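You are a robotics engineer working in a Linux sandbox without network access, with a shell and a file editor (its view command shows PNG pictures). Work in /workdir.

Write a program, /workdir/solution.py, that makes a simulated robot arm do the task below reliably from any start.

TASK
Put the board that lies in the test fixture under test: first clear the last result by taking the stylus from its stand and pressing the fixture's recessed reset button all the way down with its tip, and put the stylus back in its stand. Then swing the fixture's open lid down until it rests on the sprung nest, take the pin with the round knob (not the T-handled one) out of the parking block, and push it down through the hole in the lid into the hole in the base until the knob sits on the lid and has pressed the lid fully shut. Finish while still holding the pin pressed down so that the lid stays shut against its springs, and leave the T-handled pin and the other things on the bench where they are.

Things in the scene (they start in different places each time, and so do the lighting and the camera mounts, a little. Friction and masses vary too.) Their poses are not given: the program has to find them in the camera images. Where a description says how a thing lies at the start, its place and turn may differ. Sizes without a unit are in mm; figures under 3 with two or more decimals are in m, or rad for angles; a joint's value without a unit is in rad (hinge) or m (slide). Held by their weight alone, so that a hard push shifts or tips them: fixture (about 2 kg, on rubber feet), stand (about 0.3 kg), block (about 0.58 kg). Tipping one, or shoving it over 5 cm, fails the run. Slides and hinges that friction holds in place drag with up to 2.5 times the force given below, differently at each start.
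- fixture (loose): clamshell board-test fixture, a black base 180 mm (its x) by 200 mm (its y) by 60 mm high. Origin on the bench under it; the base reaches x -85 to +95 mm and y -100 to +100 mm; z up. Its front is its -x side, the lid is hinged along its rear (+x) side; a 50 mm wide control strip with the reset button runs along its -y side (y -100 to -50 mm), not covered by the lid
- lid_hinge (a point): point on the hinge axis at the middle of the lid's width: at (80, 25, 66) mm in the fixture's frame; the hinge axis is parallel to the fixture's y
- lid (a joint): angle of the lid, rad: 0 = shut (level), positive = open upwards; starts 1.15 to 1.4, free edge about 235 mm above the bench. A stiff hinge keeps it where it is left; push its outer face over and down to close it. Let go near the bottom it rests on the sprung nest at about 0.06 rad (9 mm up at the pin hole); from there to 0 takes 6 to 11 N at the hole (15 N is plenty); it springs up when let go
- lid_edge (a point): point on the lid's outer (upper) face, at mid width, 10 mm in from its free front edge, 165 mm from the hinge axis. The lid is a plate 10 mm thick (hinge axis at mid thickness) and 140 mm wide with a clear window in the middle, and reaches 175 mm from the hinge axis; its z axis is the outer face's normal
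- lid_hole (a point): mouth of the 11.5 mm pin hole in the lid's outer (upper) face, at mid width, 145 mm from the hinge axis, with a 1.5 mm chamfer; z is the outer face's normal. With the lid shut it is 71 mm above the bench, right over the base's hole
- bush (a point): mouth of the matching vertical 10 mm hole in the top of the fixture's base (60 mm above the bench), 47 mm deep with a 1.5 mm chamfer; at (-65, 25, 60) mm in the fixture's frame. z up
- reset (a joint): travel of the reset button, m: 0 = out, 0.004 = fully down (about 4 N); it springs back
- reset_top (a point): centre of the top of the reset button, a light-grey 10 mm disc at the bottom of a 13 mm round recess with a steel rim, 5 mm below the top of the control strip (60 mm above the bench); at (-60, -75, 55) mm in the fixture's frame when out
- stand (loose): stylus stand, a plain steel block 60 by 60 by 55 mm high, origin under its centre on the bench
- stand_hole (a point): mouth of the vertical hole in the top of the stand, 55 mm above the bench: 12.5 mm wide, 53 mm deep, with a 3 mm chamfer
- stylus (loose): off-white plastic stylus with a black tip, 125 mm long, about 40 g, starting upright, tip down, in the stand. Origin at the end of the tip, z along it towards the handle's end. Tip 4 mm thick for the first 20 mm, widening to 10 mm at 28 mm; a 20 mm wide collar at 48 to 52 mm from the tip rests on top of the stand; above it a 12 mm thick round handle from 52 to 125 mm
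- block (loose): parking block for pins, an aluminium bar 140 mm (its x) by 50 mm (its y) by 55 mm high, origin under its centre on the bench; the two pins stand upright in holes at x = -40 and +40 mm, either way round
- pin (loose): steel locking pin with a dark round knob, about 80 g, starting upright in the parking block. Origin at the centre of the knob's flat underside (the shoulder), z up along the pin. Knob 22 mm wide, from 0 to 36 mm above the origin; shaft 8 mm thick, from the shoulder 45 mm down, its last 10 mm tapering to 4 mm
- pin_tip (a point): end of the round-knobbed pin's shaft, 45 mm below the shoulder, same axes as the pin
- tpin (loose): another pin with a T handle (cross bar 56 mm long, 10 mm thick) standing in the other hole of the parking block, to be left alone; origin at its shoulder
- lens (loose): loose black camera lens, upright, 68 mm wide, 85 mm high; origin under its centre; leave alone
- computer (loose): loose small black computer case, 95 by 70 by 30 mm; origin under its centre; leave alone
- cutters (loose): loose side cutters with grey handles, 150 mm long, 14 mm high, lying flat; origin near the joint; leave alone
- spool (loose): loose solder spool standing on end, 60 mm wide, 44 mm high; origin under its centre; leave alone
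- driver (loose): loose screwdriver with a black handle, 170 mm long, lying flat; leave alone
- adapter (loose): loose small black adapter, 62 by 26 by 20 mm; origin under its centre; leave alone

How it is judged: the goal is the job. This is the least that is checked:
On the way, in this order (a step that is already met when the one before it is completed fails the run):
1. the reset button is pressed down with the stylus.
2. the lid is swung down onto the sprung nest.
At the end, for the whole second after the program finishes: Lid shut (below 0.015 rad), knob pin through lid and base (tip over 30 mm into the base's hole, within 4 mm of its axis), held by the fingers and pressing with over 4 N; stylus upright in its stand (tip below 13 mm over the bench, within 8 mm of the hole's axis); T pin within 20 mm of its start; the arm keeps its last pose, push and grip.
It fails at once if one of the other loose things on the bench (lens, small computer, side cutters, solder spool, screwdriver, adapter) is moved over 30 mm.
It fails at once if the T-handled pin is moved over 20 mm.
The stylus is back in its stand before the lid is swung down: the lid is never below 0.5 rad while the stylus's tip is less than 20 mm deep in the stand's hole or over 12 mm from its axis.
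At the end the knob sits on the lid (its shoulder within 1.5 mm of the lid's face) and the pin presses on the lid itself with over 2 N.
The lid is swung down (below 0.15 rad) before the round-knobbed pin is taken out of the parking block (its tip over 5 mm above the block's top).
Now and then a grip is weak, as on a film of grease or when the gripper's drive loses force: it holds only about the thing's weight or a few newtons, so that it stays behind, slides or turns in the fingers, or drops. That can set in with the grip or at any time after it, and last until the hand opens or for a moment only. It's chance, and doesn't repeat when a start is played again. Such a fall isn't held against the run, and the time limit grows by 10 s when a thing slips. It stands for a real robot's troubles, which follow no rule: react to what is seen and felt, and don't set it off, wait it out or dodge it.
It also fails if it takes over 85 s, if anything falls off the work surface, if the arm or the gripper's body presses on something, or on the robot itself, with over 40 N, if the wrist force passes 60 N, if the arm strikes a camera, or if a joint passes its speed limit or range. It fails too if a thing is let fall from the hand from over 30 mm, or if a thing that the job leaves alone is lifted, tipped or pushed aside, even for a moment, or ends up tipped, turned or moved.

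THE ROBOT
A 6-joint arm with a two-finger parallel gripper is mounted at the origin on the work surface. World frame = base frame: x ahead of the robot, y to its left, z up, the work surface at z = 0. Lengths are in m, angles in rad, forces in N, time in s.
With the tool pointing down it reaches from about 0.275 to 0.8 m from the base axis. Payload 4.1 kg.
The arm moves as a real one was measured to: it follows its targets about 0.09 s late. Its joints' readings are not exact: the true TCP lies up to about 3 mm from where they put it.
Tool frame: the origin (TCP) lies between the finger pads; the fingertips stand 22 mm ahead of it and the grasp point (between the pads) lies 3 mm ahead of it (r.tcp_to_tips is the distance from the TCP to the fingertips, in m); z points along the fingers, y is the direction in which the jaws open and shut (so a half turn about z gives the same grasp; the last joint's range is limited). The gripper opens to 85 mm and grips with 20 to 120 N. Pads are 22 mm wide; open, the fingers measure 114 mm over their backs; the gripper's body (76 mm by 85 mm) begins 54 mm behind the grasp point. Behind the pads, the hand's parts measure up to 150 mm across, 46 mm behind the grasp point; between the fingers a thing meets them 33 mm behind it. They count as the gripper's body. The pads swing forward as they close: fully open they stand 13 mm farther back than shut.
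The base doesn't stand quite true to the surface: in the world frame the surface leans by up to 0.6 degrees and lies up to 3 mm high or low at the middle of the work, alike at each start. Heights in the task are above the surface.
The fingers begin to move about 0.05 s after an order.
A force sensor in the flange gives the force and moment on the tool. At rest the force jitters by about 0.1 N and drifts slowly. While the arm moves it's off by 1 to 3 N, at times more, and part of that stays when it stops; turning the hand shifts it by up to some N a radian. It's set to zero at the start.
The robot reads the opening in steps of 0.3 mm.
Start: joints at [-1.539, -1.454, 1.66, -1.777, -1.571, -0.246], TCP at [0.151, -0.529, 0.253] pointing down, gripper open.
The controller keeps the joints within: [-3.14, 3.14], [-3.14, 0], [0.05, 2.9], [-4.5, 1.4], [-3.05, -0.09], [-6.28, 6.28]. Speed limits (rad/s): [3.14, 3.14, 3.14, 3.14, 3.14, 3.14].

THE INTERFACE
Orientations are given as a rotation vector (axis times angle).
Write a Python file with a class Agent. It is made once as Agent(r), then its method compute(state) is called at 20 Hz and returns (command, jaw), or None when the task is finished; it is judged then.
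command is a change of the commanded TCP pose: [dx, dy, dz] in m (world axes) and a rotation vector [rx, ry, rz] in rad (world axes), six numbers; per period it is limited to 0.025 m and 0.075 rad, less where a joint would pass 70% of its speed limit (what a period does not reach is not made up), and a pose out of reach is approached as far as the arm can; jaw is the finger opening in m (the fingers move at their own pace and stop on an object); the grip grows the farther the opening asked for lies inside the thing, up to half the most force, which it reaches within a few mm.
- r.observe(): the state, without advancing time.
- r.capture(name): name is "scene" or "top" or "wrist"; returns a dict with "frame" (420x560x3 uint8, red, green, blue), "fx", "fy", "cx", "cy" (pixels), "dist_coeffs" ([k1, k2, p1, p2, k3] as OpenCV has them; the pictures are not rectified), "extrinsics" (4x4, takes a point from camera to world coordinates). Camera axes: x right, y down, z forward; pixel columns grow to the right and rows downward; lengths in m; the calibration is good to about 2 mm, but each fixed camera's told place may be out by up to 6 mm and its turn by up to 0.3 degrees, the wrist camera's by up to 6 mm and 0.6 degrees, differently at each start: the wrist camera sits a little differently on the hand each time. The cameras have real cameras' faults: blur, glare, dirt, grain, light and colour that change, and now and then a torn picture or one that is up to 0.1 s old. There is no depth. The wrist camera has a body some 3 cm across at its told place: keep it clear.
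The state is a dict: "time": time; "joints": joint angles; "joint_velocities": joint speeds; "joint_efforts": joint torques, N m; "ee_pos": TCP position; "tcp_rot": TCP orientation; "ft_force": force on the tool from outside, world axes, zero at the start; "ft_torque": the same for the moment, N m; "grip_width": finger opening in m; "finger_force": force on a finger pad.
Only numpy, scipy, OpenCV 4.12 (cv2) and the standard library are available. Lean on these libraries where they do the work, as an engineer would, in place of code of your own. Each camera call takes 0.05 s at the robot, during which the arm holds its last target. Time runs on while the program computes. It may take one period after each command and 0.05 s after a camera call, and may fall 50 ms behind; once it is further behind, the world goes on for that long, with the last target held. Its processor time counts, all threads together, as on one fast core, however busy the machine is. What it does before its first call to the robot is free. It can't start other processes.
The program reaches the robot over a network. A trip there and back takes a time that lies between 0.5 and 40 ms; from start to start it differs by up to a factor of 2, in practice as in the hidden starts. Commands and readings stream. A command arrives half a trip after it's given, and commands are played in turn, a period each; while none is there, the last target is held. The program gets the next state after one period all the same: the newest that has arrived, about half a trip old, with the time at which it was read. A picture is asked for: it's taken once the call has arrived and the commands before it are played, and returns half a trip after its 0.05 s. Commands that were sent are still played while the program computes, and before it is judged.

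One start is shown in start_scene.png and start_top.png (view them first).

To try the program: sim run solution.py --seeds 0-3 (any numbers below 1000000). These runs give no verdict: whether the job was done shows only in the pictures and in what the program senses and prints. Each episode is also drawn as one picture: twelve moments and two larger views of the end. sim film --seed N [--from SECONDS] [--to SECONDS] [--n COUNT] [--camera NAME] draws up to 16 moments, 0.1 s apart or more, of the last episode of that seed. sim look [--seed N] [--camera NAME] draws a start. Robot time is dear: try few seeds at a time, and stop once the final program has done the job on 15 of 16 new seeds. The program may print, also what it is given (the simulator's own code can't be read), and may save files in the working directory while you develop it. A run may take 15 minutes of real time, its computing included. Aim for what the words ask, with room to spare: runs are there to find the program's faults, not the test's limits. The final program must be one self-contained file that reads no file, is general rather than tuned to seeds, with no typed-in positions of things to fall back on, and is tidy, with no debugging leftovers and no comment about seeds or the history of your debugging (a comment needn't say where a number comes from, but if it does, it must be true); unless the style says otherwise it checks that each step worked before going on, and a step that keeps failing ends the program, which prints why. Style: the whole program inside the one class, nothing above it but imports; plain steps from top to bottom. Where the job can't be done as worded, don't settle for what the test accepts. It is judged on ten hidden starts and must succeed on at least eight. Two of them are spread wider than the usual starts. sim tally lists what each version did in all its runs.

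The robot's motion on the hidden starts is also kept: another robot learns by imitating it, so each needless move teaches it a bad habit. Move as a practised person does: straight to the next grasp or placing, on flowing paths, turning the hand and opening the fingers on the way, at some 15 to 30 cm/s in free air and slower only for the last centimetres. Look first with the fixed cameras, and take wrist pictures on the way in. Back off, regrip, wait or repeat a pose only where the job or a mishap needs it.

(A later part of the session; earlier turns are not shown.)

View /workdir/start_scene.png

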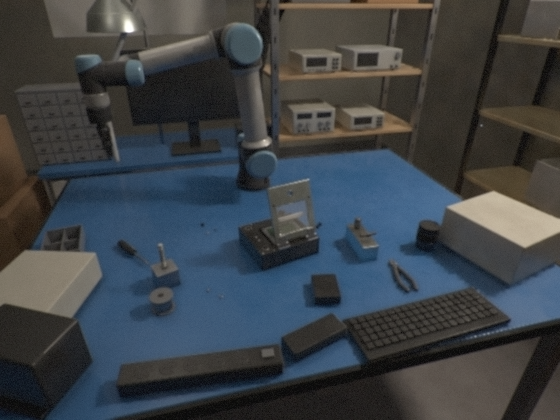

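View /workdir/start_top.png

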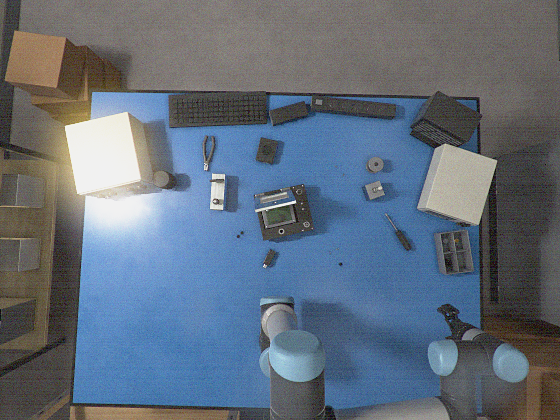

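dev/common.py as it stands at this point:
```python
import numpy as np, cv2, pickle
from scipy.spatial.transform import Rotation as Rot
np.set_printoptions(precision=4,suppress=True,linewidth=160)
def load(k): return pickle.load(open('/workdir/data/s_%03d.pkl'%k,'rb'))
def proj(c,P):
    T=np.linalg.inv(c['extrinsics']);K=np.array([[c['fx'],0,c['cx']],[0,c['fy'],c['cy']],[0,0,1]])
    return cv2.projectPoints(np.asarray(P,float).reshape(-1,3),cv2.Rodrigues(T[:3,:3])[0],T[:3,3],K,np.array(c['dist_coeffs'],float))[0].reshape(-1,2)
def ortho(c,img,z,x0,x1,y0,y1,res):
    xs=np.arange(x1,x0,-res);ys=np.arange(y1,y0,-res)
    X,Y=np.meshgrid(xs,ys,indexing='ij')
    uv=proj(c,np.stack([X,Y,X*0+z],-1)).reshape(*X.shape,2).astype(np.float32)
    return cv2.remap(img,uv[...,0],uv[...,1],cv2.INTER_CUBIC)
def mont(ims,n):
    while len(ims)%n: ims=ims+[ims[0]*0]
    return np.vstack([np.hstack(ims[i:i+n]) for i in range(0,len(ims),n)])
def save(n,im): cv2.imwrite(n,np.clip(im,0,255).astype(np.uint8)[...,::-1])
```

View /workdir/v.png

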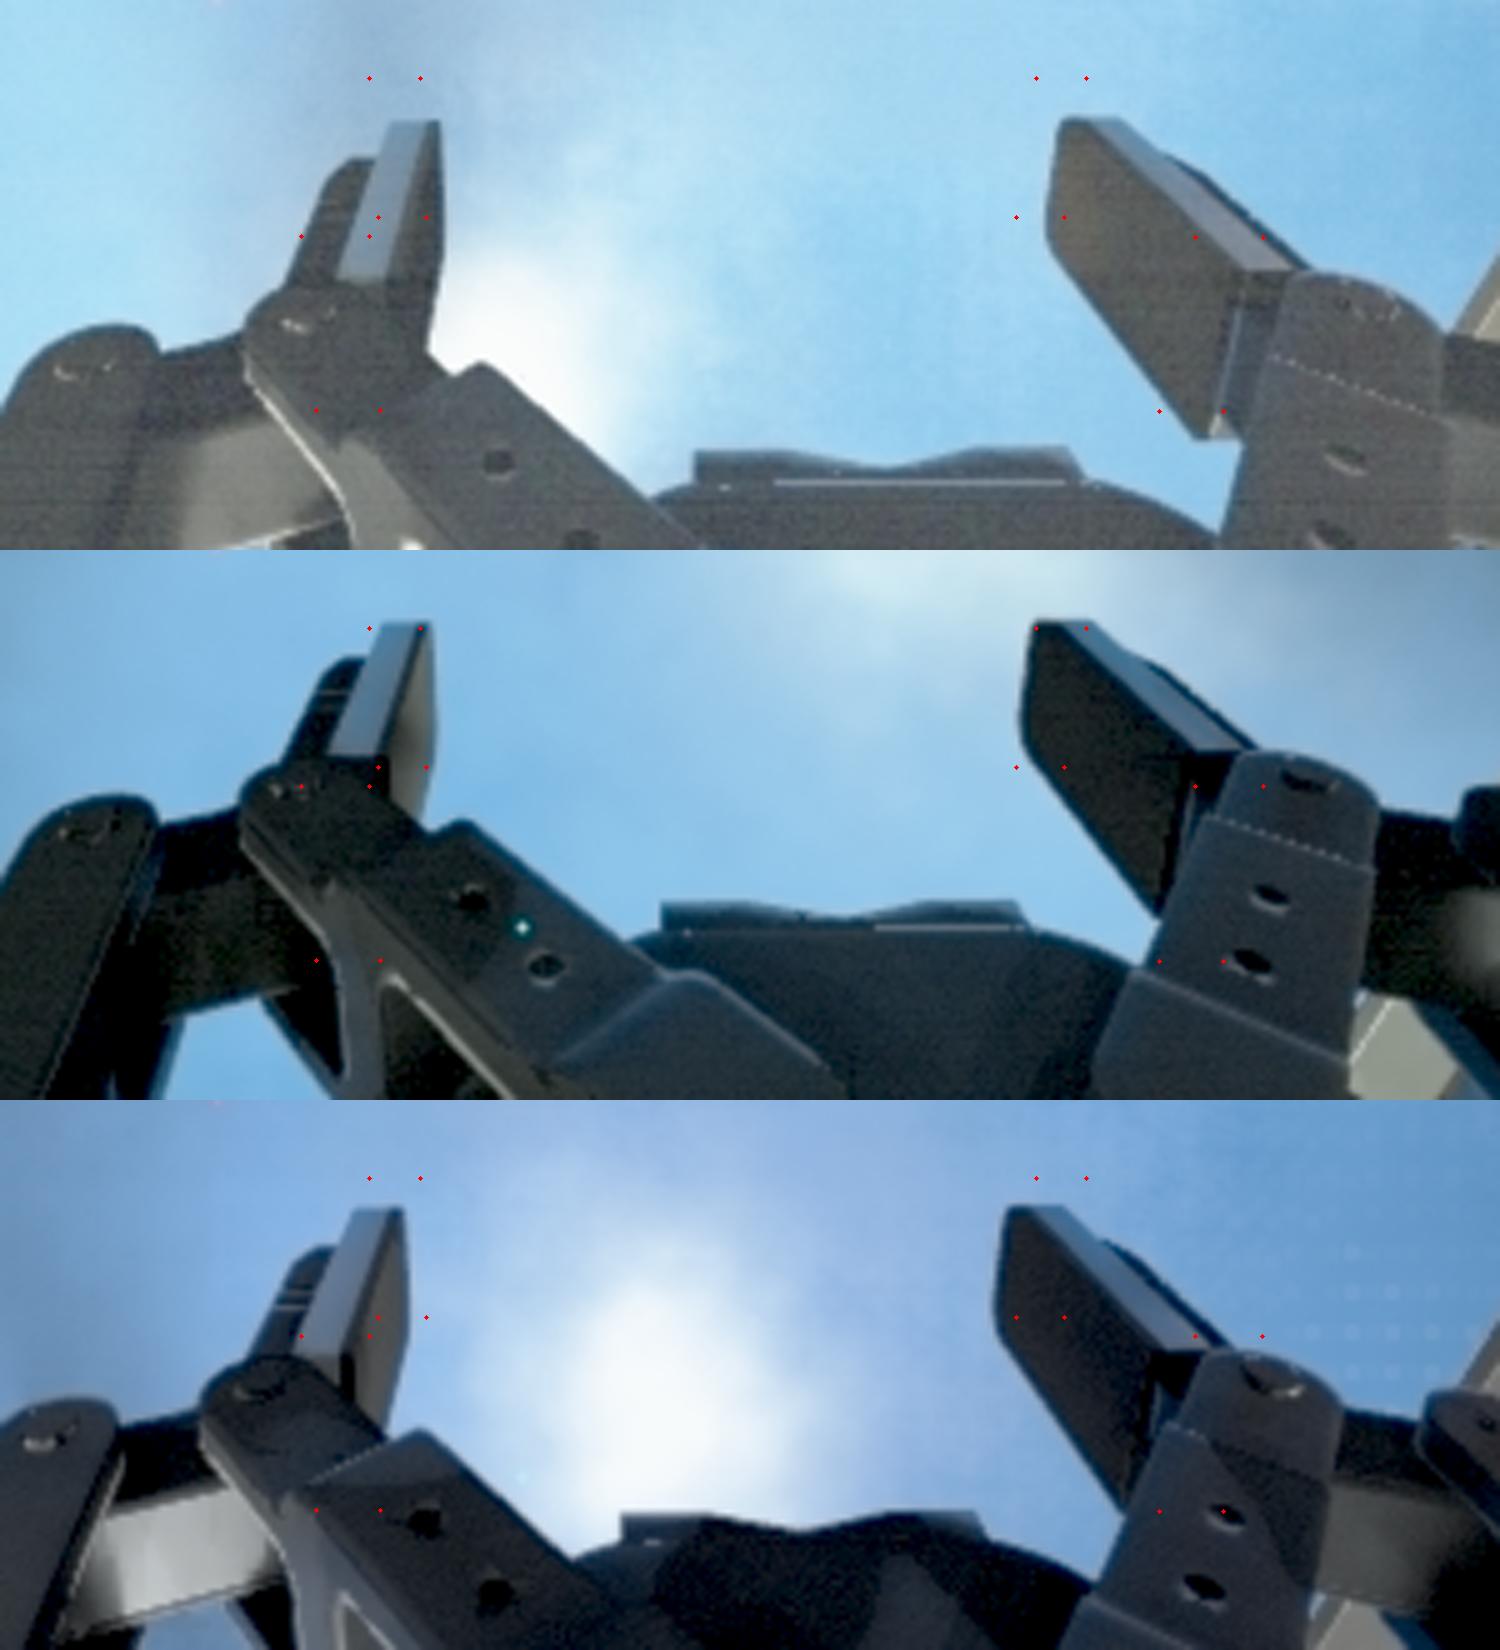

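```bash
cd /workdir/dev; cat > coarse.py <<'E'
from common import *
import time
cv2.setNumThreads(1)
RES=.003
def field(c,img,z):
    f=img.astype(np.float32)
    q=(f[...,2]-f[...,0])/(f[...,2]+f[...,0]+20)
    q=ortho(c,q,z,.9,.15,-.6,.6,RES)
    q=cv2.GaussianBlur(q,(0,0),.8)
    return np.dstack([cv2.Sobel(q,-1,1,0),cv2.Sobel(q,-1,0,1)])/8
def rects(g,sizes):
    mag=np.linalg.norm(g,axis=2)+1e-6
    eps=2.0*cv2.medianBlur(np.clip(mag*4000,0,255).astype(np.uint8),41)/4000+.002
    w=(mag/np.hypot(mag,eps)).astype(np.float32)
    u=g/mag[...,None]
    H,W=mag.shape
    N=72
    maps=[]
    for k in range(N):
        a=2*np.pi*k/N
        d=np.maximum(-np.sin(a).astype(np.float32)*u[...,0]-np.cos(a).astype(np.float32)*u[...,1],0)
        d*=d;d*=d;d*=d;d*=d
        maps.append(np.pad(d*w,50))
    out=[]
    for sx,sy in sizes:
        best=np.zeros((H,W),np.float32);arg=np.zeros((H,W))
        for k in range(N//4 if sx==sy else N//2):
            sc=1
            for j in range(4):
                kk=(k+j*N//4)%N;a=2*np.pi*kk/N
                h,l=(sx,sy) if j%2==0 else (sy,sx)
                ts=np.linspace(-l/2+.005,l/2-.005,8)
                s=0
                for t in ts:
                    r=50-int(round((h/2*np.cos(a)-t*np.sin(a))/RES));cc=50-int(round((h/2*np.sin(a)+t*np.cos(a))/RES))
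                    s=s+maps[kk][r:r+H,cc:cc+W]
                sc=sc*(s/8+.1)
            m=sc>best;best[m]=sc[m];arg[m]=2*np.pi*k/N
        best=best**.25-.1
        c=[]
        for i in range(3):
            r,cc=np.unravel_index(best.argmax(),best.shape)
            c.append((.9-r*RES,.6-cc*RES,arg[r,cc],best[r,cc]));cv2.circle(best,(int(cc),int(r)),15,0,-1)
        out.append(np.array(c))
    return out
SIZES=[(.18,.2),(.14,.05),(.06,.06)]
if __name__=='__main__':
  ims=[]
  for k in range(30):
    d=load(k);c=d['top'][0]
    im=np.median([x['frame'] for x in d['top']],0).astype(np.uint8)
    t=time.time();o=rects(field(c,im,.056),SIZES);t=time.time()-t
    print(k,'%.2f'%t,*[x[:,3].round(2) for x in o])
    v=ortho(c,im,0.055,0.25,0.85,-0.55,0.55,0.003)
    for cs,(sx,sy) in zip(o,SIZES):
        for i,(x,y,a,s) in enumerate(cs[:2]):
            P=np.array([[1,1],[1,-1],[-1,-1],[-1,1]])*[sx/2,sy/2]@np.array([[np.cos(a),np.sin(a)],[-np.sin(a),np.cos(a)]])+[x,y]
            if i==0 or sx==sy: cv2.polylines(v,[np.stack([(.55-P[:,1])/.003,(.85-P[:,0])/.003],1).round().astype(np.int32)],True,(255,0,0) if i==0 else (255,255,0))
    ims.append(v)
  save('../v.png',mont(ims,5))
E
python3 coarse.py
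```

View /workdir/v.png

```text
Traceback (most recent call last):
  File "/workdir/dev/coarse.py", line 52, in <module>
    t=time.time();o=rects(field(c,im,.056),SIZES);t=time.time()-t
                          ~~~~~^^^^^^^^^^^
  File "/workdir/dev/coarse.py", line 8, in field
    q=ortho(c,q,z,.9,.15,-.6,.6,RES)
  File "/workdir/dev/common.py", line 11, in ortho
    uv=proj(c,np.stack([X,Y,X*0+z],-1)).reshape(*X.shape,2).astype(np.float32)
       ~~~~^^^^^^^^^^^^^^^^^^^^^^^^^^^^
  File "/workdir/dev/common.py", line 7, in proj
    return cv2.projectPoints(np.asarray(P,float).reshape(-1,3),cv2.Rodrigues(T[:3,:3])[0],T[:3,3],K,np.array(c['dist_coeffs'],float))[0].reshape(-1,2)
           ^^^^^^^^^^^^^^^^^^^^^^^^^^^^^^^^^^^^^^^^^^^^^^^^^^^^^^^^^^^^^^^^^^^^^^^^^^^^^^^^^^^^^^^^^^^^^^^^^^^^^^^^^^^^^^^^^^^^^^^^^^^^^^^^^^^^^
AttributeError: 'NoneType' object has no attribute 'reshape'
```

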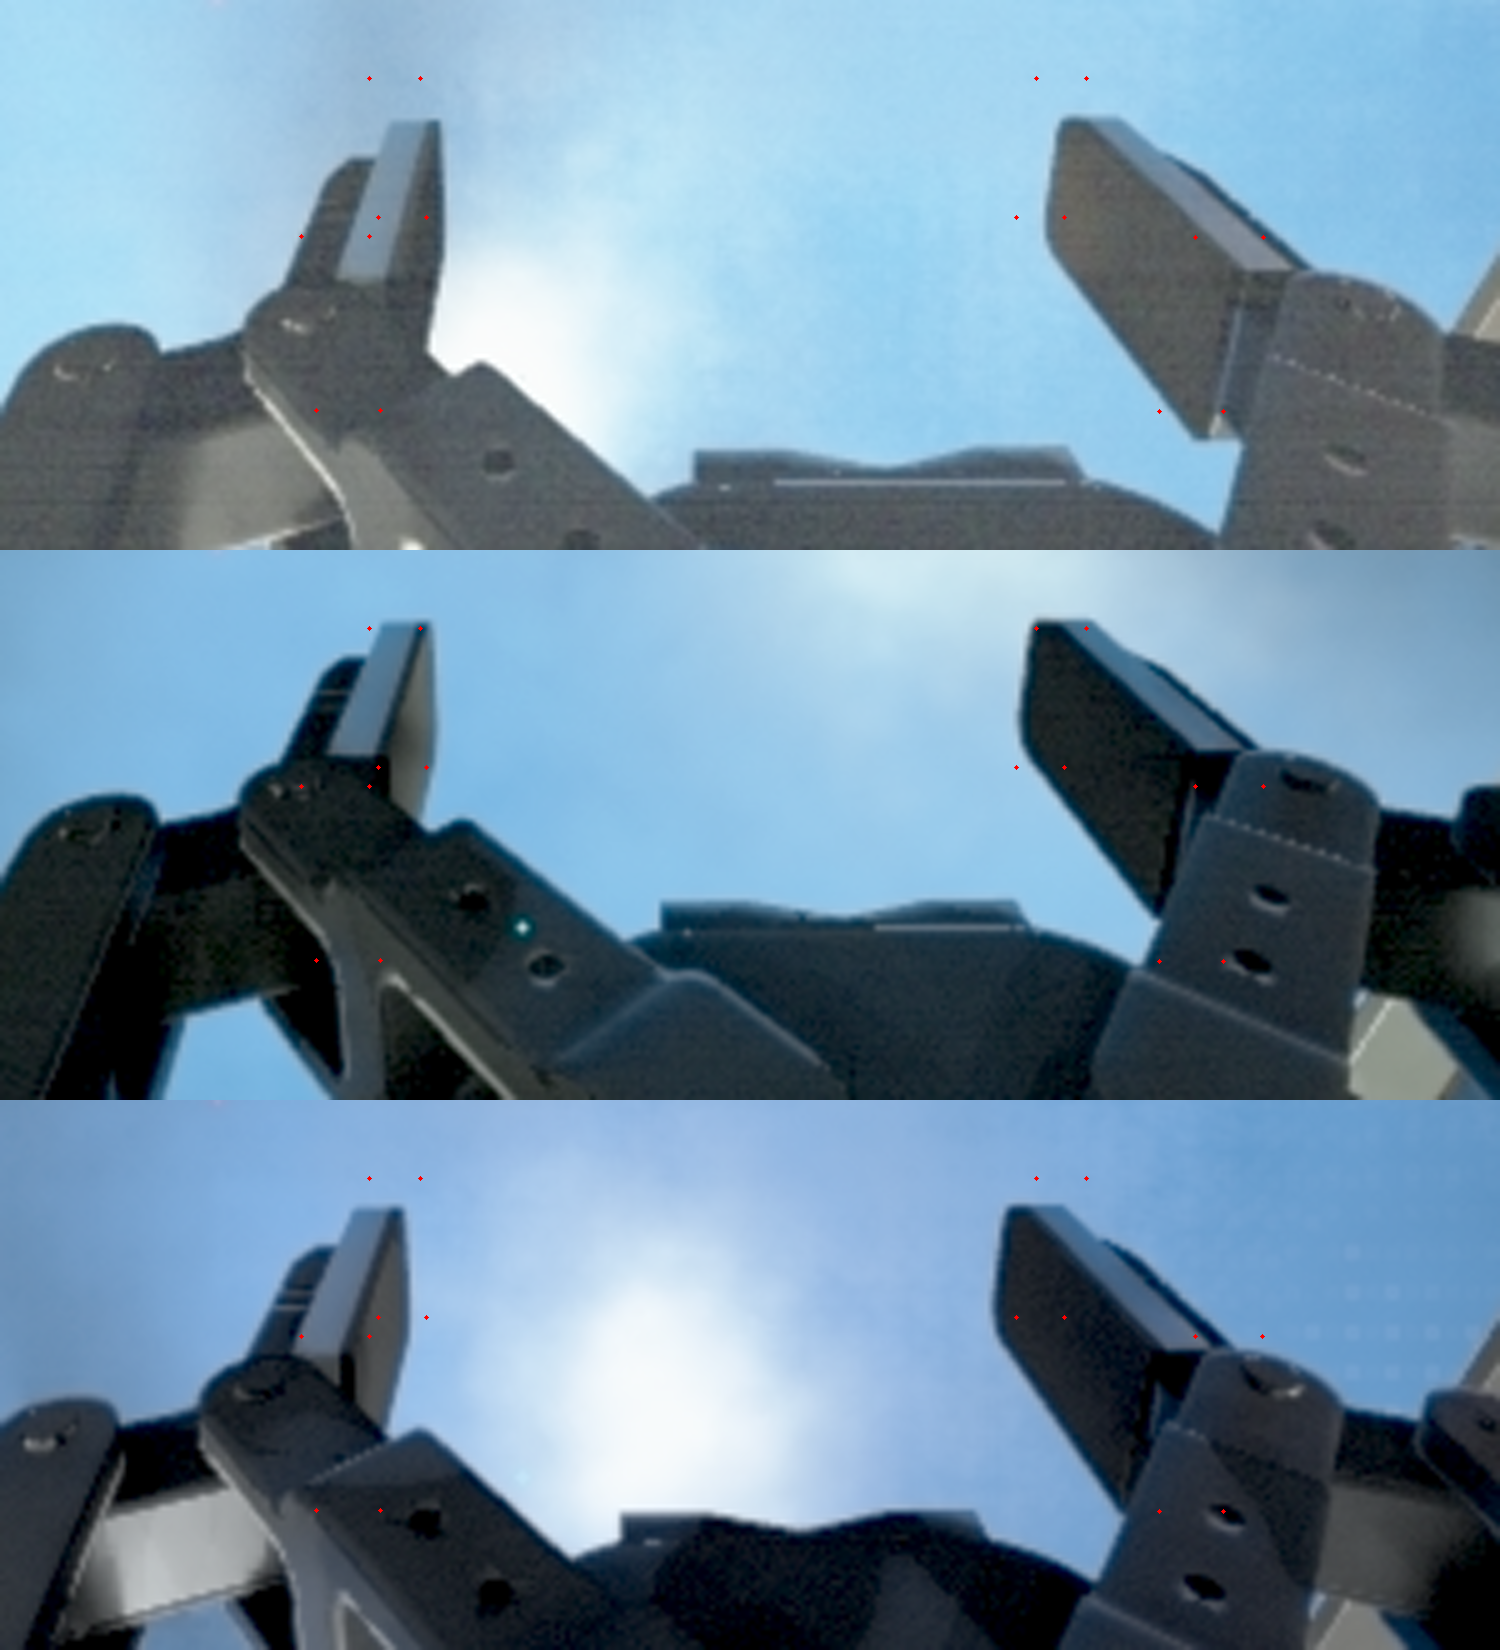

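```bash
cd /workdir/dev; sed -i 's/z,.9,.15,-.6,.6,RES/z,.15,.9,-.6,.6,RES/' coarse.py; python3 coarse.py
```

View /workdir/v.png

```text
0 0.34 [0.82 0.3  0.29] [0.86 0.44 0.41] [0.9  0.55 0.5 ]
1 0.26 [0.83 0.38 0.3 ] [0.83 0.51 0.48] [0.88 0.54 0.47]
2 0.26 [0.74 0.26 0.25] [0.76 0.41 0.35] [0.94 0.49 0.46]
3 0.28 [0.77 0.51 0.28] [0.85 0.51 0.42] [0.9  0.48 0.46]
4 0.27 [0.83 0.31 0.3 ] [0.85 0.54 0.45] [0.94 0.55 0.48]
5 0.28 [0.81 0.38 0.35] [0.74 0.5  0.45] [0.93 0.52 0.5 ]
6 0.25 [0.74 0.29 0.26] [0.8  0.33 0.31] [0.9  0.41 0.39]
7 0.26 [0.83 0.36 0.29] [0.87 0.47 0.42] [0.94 0.5  0.5 ]
8 0.27 [0.87 0.31 0.3 ] [0.87 0.43 0.36] [0.93 0.53 0.47]
9 0.28 [0.72 0.27 0.27] [0.8  0.36 0.35] [0.82 0.39 0.38]
10 0.28 [0.79 0.38 0.28] [0.83 0.52 0.41] [0.88 0.51 0.47]
11 0.28 [0.8  0.38 0.29] [0.75 0.47 0.44] [0.85 0.48 0.45]
12 0.31 [0.79 0.41 0.29] [0.86 0.49 0.4 ] [0.95 0.48 0.44]
13 0.29 [0.61 0.32 0.28] [0.81 0.38 0.35] [0.8  0.4  0.38]
14 0.29 [0.72 0.29 0.28] [0.86 0.44 0.41] [0.85 0.55 0.51]
15 0.26 [0.86 0.31 0.28] [0.89 0.52 0.4 ] [0.89 0.6  0.45]
16 0.25 [0.82 0.3  0.28] [0.81 0.36 0.35] [0.82 0.47 0.46]
17 0.27 [0.85 0.42 0.29] [0.85 0.53 0.44] [0.92 0.5  0.48]
18 0.27 [0.84 0.29 0.26] [0.76 0.41 0.4 ] [0.91 0.48 0.45]
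19 0.28 [0.82 0.41 0.29] [0.87 0.48 0.45] [0.91 0.49 0.49]
20 0.28 [0.84 0.39 0.33] [0.85 0.54 0.52] [0.89 0.54 0.53]
21 0.28 [0.83 0.31 0.3 ] [0.87 0.48 0.45] [0.88 0.5  0.48]
22 0.30 [0.86 0.4  0.28] [0.85 0.47 0.43] [0.97 0.51 0.47]
23 0.28 [0.78 0.37 0.35] [0.87 0.4  0.39] [0.92 0.51 0.5 ]
24 0.30 [0.88 0.36 0.31] [0.78 0.52 0.46] [0.92 0.51 0.49]
25 0.29 [0.81 0.37 0.32] [0.89 0.47 0.43] [0.91 0.45 0.44]
26 0.28 [0.88 0.3  0.29] [0.85 0.55 0.42] [0.93 0.53 0.49]
27 0.25 [0.88 0.36 0.29] [0.91 0.37 0.35] [0.93 0.48 0.46]
28 0.24 [0.84 0.41 0.32] [0.86 0.53 0.48] [0.9  0.48 0.46]
29 0.27 [0.83 0.38 0.31] [0.74 0.56 0.43] [0.9  0.54 0.45]
```

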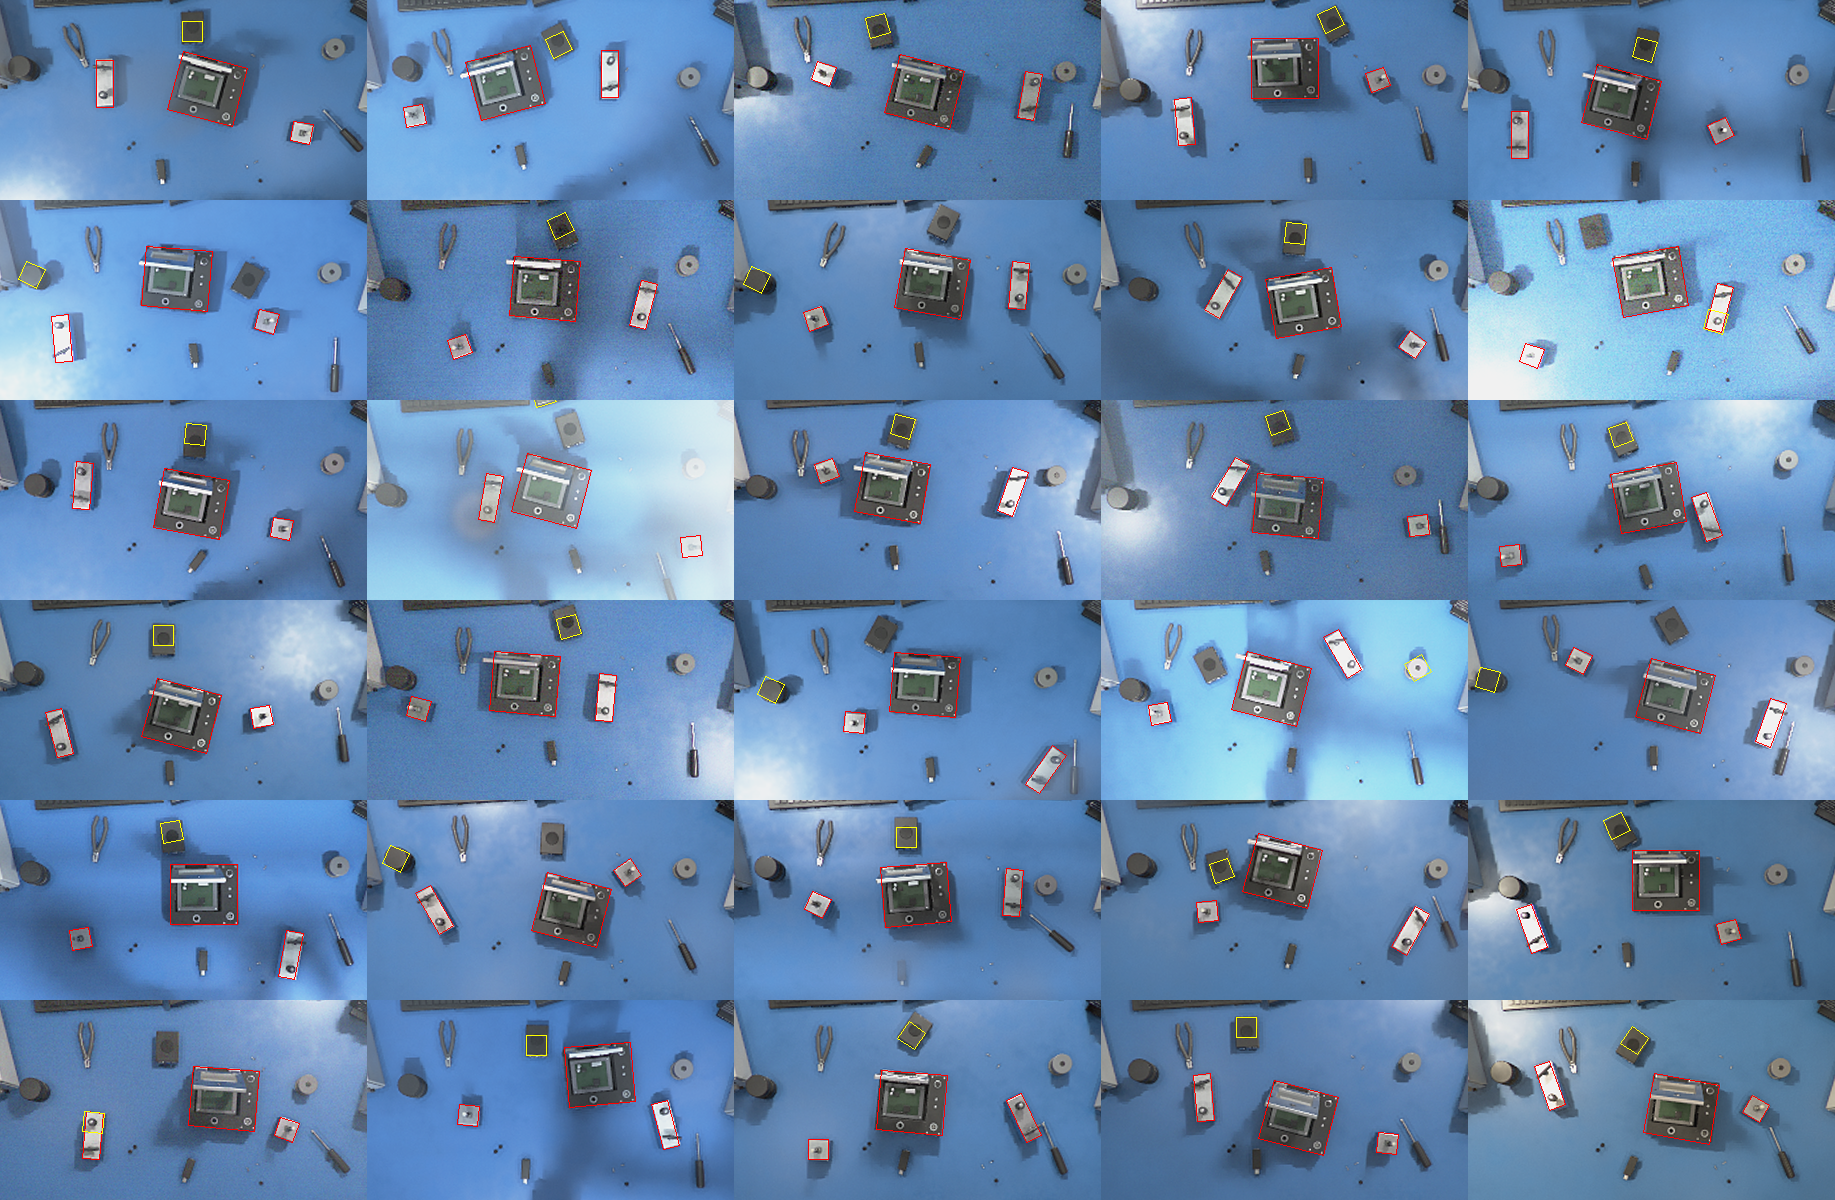

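```bash
cd /workdir; (sed '/^def load/d' dev/common.py; sed -n '2,/^SIZES/p' dev/coarse.py; cat <<'E'
import os
def down(y): return Rot.from_euler('z',y)*Rot.from_euler('x',np.pi)
class Agent:
    def __init__(s,r):
        s.r=r;s.st=r.observe();s.p=np.array(s.st['ee_pos']);R=Rot.from_rotvec(s.st['tcp_rot']);s.R=R
        m=R.as_matrix();s.yaw=np.arctan2(m[1,0],m[0,0]);s.jaw=.085;s.pics=[];s.log=[];s.g=s.run()
    def compute(s,st):
        s.st=st;s.log.append((dict(st),s.p.copy(),s.jaw))
        o=next(s.g,None)
        if o is None:
            k=len([f for f in os.listdir('data') if f.startswith('e_')]);pickle.dump((s.pics,s.log,s.o),open('data/e_%d.pkl'%k,'wb'))
        return o
    def snap(s,tag,n='wrist'):
        a=s.r.observe();c=s.r.capture(n);c['tag']=tag;c['before']=a;c['state']=s.r.observe();s.pics.append(c);return c
    def step(s,p,y):
        R=down(y);c=np.r_[p-s.p,(R*s.R.inv()).as_rotvec()];s.p=np.array(p);s.R=R;s.yaw=y
        yield c,s.jaw
    def go(s,p,y=None):
        y=s.yaw if y is None else y;p0,y0=s.p.copy(),s.yaw;p=np.array(p)
        n=int(max(np.linalg.norm(p-p0)/.2,abs(y-y0)/.7,.4)*20)
        for i in range(1,n+1):
            u=.5-.5*np.cos(np.pi*i/n);yield from s.step(p0+u*(p-p0),y0+u*(y-y0))
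    def wait(s,n):
        for i in range(n): yield from s.step(s.p,s.yaw)
    def run(s):
        c=s.snap('top','top');s.snap('scene','scene');s.snap('hand')
        F,B,S=[x[0] for x in rects(field(c,c['frame'],.056),SIZES)]
        fy=(F[2]+np.pi/2)%np.pi-np.pi/2;by=(B[2]+np.pi/2)%np.pi-np.pi/2;s.o=(F,B,S)
        fx=lambda x,y,z: np.r_[F[:2],0]+Rot.from_euler('z',fy).apply([x-.005,y,z])
        s.jaw=.045
        for z in (.21,.165,.12):
            yield from s.go([*S[:2],z],-.6);yield from s.wait(3);s.snap('stand')
        yield from s.go([*S[:2],.2])
        yield from s.go(fx(-.06,-.075,.19),fy-1.1);yield from s.wait(3);s.snap('reset')
        s.jaw=0
        yield from s.go(fx(-.075,-.09,.11),fy-1.57);yield from s.wait(3);s.snap('close')
        yield from s.go(fx(-.075,-.09,.092));yield from s.wait(3)
        f0=s.st['ft_force'][2]
        while s.st['ft_force'][2]-f0<12 and s.p[2]>.07: yield from s.step(s.p-[0,0,.0003],s.yaw)
        yield from s.wait(8)
        yield from s.go(fx(-.075,-.09,.1));s.jaw=.045
        yield from s.go(fx(-.13,-.05,.3));s.snap('lid')
        yield from s.go([*B[:2],.3],by)
        for z in (.19,.14):
            yield from s.go([B[0]-.04*np.cos(by),B[1]-.04*np.sin(by),z]);yield from s.wait(3);s.snap('block')
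E
) > dev/explore.py; for s in 0 4 10; do sim run dev/explore.py --seeds $s; done; cd dev; python3 -c "
from common import *
ims=[]
for k in range(3):
    P,L,o=pickle.load(open('../data/e_%d.pkl'%k,'rb'))
    ims+=[P[i]['frame'] for i in (4,6,7,10)]
save('../v.png',mont(ims,4))
P,L,o=pickle.load(open('../data/e_0.pkl','rb'))
for s,p,j in L[:20]+[l for l in L if l[1][2]<.095]: print('%.3f'%s['time'],p,(s['ee_pos']-p)*1000,s['ft_force'].round(1),s['grip_width'],s['finger_force'])
for c in P: print(c['tag'],c['before']['time'],c['state']['time'])
"
```

View /workdir/v.png

```text
seed 0: ran (15.57 s, 0.28 s of it while the program computed)
  peaks (forces smoothed over 0.04 s; joint_speed as a share of its limit): {'wrist_N': 21.36, 'joint_speed': 0.49}
seed 0 drawn, picture: /workdir/pics/film_31_0.png
1 run
seed 4: ran (15.93 s, 0.29 s of it while the program computed)
  peaks (forces smoothed over 0.04 s; joint_speed as a share of its limit): {'wrist_N': 22.9, 'joint_speed': 0.51}
seed 4 drawn, picture: /workdir/pics/film_32_4.png
1 run
seed 10: ran (15.43 s, 0.27 s of it while the program computed)
  peaks (forces smoothed over 0.04 s; joint_speed as a share of its limit): {'wrist_N': 20.2, 'joint_speed': 0.5}
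seed 10 drawn, picture: /workdir/pics/film_33_10.png
1 run
0.000 [ 0.1508 -0.5289  0.2533] [0. 0. 0.] [0. 0. 0.] 0.085272 0.0
0.492 [ 0.1514 -0.5285  0.2532] [-0.535  -0.3344  0.0913] [-0.2  0.1 -0.1] 0.085272 0.0
0.542 [ 0.1533 -0.5275  0.2529] [-2.0873 -1.2258  0.2942] [-0.8 -0.5 -0.2] 0.08104800000000001 0.0
0.592 [ 0.1563 -0.5257  0.2525] [-4.0295 -2.3657  0.5676] [-1.4  0.2 -1.1] 0.074448 0.0
0.642 [ 0.1605 -0.5233  0.2519] [-6.0857 -3.5625  0.8779] [-1.1  0.   0.5] 0.06732 0.0
0.692 [ 0.1658 -0.5202  0.2512] [-8.121  -4.7077  1.0907] [-2.4  0.1 -0.3] 0.060192 0.0
0.742 [ 0.1722 -0.5165  0.2502] [-10.0542  -5.8506   1.3848] [-2.1 -0.4 -0.6] 0.05280000000000001 0.0
0.792 [ 0.1797 -0.5122  0.2492] [-11.9533  -6.9693   1.6641] [-1.7  0.5 -0.5] 0.045936000000000005 0.0
0.842 [ 0.1881 -0.5073  0.248 ] [-13.7021  -8.0085   1.9399] [-1.5 -1.  -0.2] 0.045144000000000004 0.0
0.892 [ 0.1975 -0.5019  0.2466] [-15.3512  -8.9831   2.1714] [-1.7 -0.5 -1.6] 0.04488 0.0
0.942 [ 0.2077 -0.496   0.2451] [-16.8718  -9.8936   2.4097] [-1.9 -1.6 -0.5] 0.04488 0.0
0.992 [ 0.2187 -0.4896  0.2436] [-18.2743 -10.7328   2.6167] [-1.1  0.4 -0.8] 0.04488 0.0
1.042 [ 0.2303 -0.4829  0.2419] [-19.5012 -11.4404   2.7798] [-2.   0.5  0.5] 0.04488 0.0
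1.092 [ 0.2425 -0.4758  0.2402] [-20.5804 -12.1154   2.9619] [-1.9 -0.1 -0.1] 0.04488 0.0
1.142 [ 0.2552 -0.4685  0.2383] [-21.506  -12.6612   3.0896] [-1.5  0.4 -0.2] 0.04488 0.0
1.192 [ 0.2683 -0.4609  0.2365] [-22.2732 -13.1133   3.2071] [-1.6  0.1 -0.3] 0.04488 0.0
1.242 [ 0.2816 -0.4532  0.2346] [-22.8382 -13.4719   3.325 ] [-3.   0.8 -0.2] 0.04488 0.0
1.292 [ 0.2951 -0.4454  0.2326] [-23.2344 -13.7142   3.3614] [-3.4 -0.9 -0.1] 0.04488 0.0
1.342 [ 0.3087 -0.4375  0.2307] [-23.4192 -13.8503   3.4537] [-2.5  0.1 -1.5] 0.04488 0.0
1.392 [ 0.3222 -0.4297  0.2287] [-23.4441 -13.8302   3.4081] [-2.3  1.2 -1.2] 0.04488 0.0
6.542 [ 0.4844 -0.1382  0.0946] [ 0.0712 -0.0401  5.5132] [ 1.4 -1.3 -0. ] 0.0 0.0
6.592 [ 0.4844 -0.1382  0.0927] [ 0.0091 -0.0056  4.274 ] [ 1.7 -0.8 -0.6] 0.0 0.0
6.642 [ 0.4844 -0.1382  0.092 ] [-0.0161  0.0029  2.4677] [ 1.9 -0.8 -0.1] 0.0 0.0
6.692 [ 0.4844 -0.1382  0.092 ] [-0.0701  0.0323  0.8284] [ 2.4 -0.2 -0.5] 0.0 0.0
6.742 [ 0.4844 -0.1382  0.092 ] [-0.074   0.0246  0.153 ] [ 1.8 -0.1 -0.5] 0.0 0.0
6.792 [ 0.4844 -0.1382  0.092 ] [-0.0303  0.0219 -0.0002] [ 1.7 -0.3 -0.3] 0.0 0.0
6.842 [ 0.4844 -0.1382  0.0917] [0.0031 0.0187 0.2808] [ 1.5 -0.1 -0.4] 0.0 0.0
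6.892 [ 0.4844 -0.1382  0.0914] [ 0.0166 -0.017   0.4501] [ 1.7 -0.4  0.4] 0.0 0.0
6.942 [ 0.4844 -0.1382  0.0911] [ 0.0203 -0.0053  0.512 ] [ 1.6 -0.2 -0.1] 0.0 0.0
6.992 [ 0.4844 -0.1382  0.0908] [ 0.0187 -0.0082  0.5428] [ 1.8 -0.2 -0.1] 0.0 0.0
7.042 [ 0.4844 -0.1382  0.0905] [ 0.009  -0.0192  0.5292] [ 1.5 -0.4 -0.2] 0.0 0.0
7.092 [ 0.4844 -0.1382  0.0902] [ 0.0031 -0.0087  0.5261] [ 1.1 -0.2 -0.3] 0.0 0.0
7.142 [ 0.4844 -0.1382  0.0899] [ 0.0155 -0.0163  0.5403] [ 1.5 -0.2  0.3] 0.0 0.0
7.192 [ 0.4844 -0.1382  0.0896] [ 0.0073 -0.0252  0.5202] [ 1.8 -0.2  0.2] 0.0 0.0
7.242 [ 0.4844 -0.1382  0.0893] [ 0.0087 -0.0155  0.5335] [ 2.2 -0.  -0.5] 0.0 0.0
7.292 [ 0.4844 -0.1382  0.089 ] [ 0.0156 -0.0298  0.5384] [ 1.7 -0.2 -0.5] 0.0 0.0
7.342 [ 0.4844 -0.1382  0.0887] [-0.0116  0.0037  0.5094] [ 2.1 -1.  -0.4] 0.0 0.0
7.392 [ 0.4844 -0.1382  0.0884] [-0.0045 -0.0011  0.5097] [ 1.9 -0.7 -0. ] 0.0 0.0
7.442 [ 0.4844 -0.1382  0.0881] [ 0.0055 -0.0103  0.5231] [ 1.9 -0.9 -0.6] 0.0 0.0
7.492 [ 0.4844 -0.1382  0.0878] [ 0.0097 -0.0161  0.535 ] [ 2.3 -0.8 -0.2] 0.0 0.0
7.542 [ 0.4844 -0.1382  0.0875] [ 0.0115 -0.0169  0.5178] [ 2.6 -0.  -0.2] 0.0 0.0
7.592 [ 0.4844 -0.1382  0.0872] [ 0.0134 -0.0113  0.5391] [ 2.6 -0.5 -0.4] 0.0 0.0
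7.642 [ 0.4844 -0.1382  0.0869] [-0.0033 -0.0188  0.5264] [ 2.7 -0.4 -0.4] 0.0 0.0
7.692 [ 0.4844 -0.1382  0.0866] [ 0.026  -0.0053  0.5311] [ 3.  -0.1 -0.3] 0.0 0.0
7.742 [ 0.4844 -0.1382  0.0863] [ 0.0067 -0.0178  0.537 ] [ 2.6 -0.2 -0.4] 0.0 0.0
7.792 [ 0.4844 -0.1382  0.086 ] [ 0.0174 -0.0003  0.5276] [ 2.8  0.  -0.7] 0.0 0.0
7.842 [ 0.4844 -0.1382  0.0857] [ 0.0102 -0.03    0.5446] [ 2.8 -0.4 -0.2] 0.0 0.0
7.892 [ 0.4844 -0.1382  0.0854] [ 0.0023 -0.005   0.5181] [ 2.9 -0.4 -0.1] 0.0 0.0
7.942 [ 0.4844 -0.1382  0.0851] [ 0.0207 -0.0127  0.542 ] [ 2.7 -0.3 -0.2] 0.0 0.0
7.992 [ 0.4844 -0.1382  0.0848] [0.0078 0.002  0.5283] [ 2.3 -0.9 -0.2] 0.0 0.0
8.042 [ 0.4844 -0.1382  0.0845] [ 0.0135 -0.005   0.5321] [ 2.4 -0.2 -0.1] 0.0 0.0
8.092 [ 0.4844 -0.1382  0.0842] [-0.004  -0.0077  0.4989] [ 2.6 -0.1  0.2] 0.0 0.0
8.142 [ 0.4844 -0.1382  0.0839] [ 0.0163 -0.0168  0.5383] [ 2.5 -0.4  0.3] 0.0 0.0
8.192 [ 0.4844 -0.1382  0.0836] [ 0.0109 -0.0032  0.5277] [ 2.6 -0.4  0.3] 0.0 0.0
8.242 [ 0.4844 -0.1382  0.0833] [0.0105 0.0072 0.5361] [ 2.1 -0.7  0.5] 0.0 0.0
8.292 [ 0.4844 -0.1382  0.083 ] [ 0.004  -0.0023  0.5197] [ 2.1 -0.7  0.2] 0.0 0.0011844964566737337
8.342 [ 0.4844 -0.1382  0.0827] [ 0.0463 -0.0181  0.629 ] [-1.5  0.7  9. ] 0.0 3.9974785095546395
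8.392 [ 0.4844 -0.1382  0.0824] [ 0.1016 -0.0594  0.849 ] [-4.3  1.6 14.3] 0.0 6.829050573287532
8.442 [ 0.4844 -0.1382  0.0824] [ 0.1052 -0.083   0.7406] [-6.8  3.1 19.1] 0.0 9.303569124313071
8.492 [ 0.4844 -0.1382  0.0824] [ 0.1111 -0.0734  0.7485] [-6.8  3.1 19.8] 0.0 9.689219336723909
8.542 [ 0.4844 -0.1382  0.0824] [ 0.1358 -0.0849  0.7731] [-6.9  3.3 19.8] 0.0 9.54674792708829
8.592 [ 0.4844 -0.1382  0.0824] [ 0.1352 -0.0712  0.7646] [-7.   3.2 19.5] 0.0 9.446645326679572
8.642 [ 0.4844 -0.1382  0.0824] [ 0.1379 -0.0864  0.7728] [-7.2  3.1 19.3] 0.0 9.404754547867924
8.692 [ 0.4844 -0.1382  0.0824] [ 0.1283 -0.0702  0.7757] [-7.   3.2 19.4] 0.0 9.389887849101797
8.742 [ 0.4844 -0.1382  0.0824] [ 0.1401 -0.0876  0.7924] [-7.1  2.9 19.4] 0.0 9.384793660137802
8.792 [ 0.4844 -0.1382  0.0824] [ 0.1279 -0.0907  0.7701] [-6.8  3.1 19.3] 0.0 9.381314471829683
8.842 [ 0.4844 -0.1382  0.0831] [ 0.1113 -0.094   0.1151] [-6.4  2.9 18.3] 0.0 8.845806744648144
8.892 [ 0.4844 -0.1382  0.085 ] [ 0.0626 -0.0368 -1.6047] [-2.   0.7  6.8] 0.0 3.212551939941477
8.942 [ 0.4844 -0.1382  0.0878] [-0.0286  0.0343 -3.7229] [ 1.4 -1.3 -0.5] 0.0 0.0
8.992 [ 0.4844 -0.1382  0.0912] [-0.0699  0.0461 -5.1686] [ 1.6 -1.5  0.1] 0.0 0.0
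9.042 [ 0.4844 -0.1382  0.0946] [-0.0769  0.0228 -5.7575] [ 1.3 -1.4 -0.7] 0.0 0.0
top 0.0 0.0583
scene 0.0583 0.1083
hand 0.1083 0.1667
stand 2.3417 2.4
stand 2.95 3.0083
stand 3.5583 3.625
reset 5.325 5.3833
close 6.1833 6.2417
lid 10.2417 10.3
block 13.6 13.6583
block 14.2083 14.275
```

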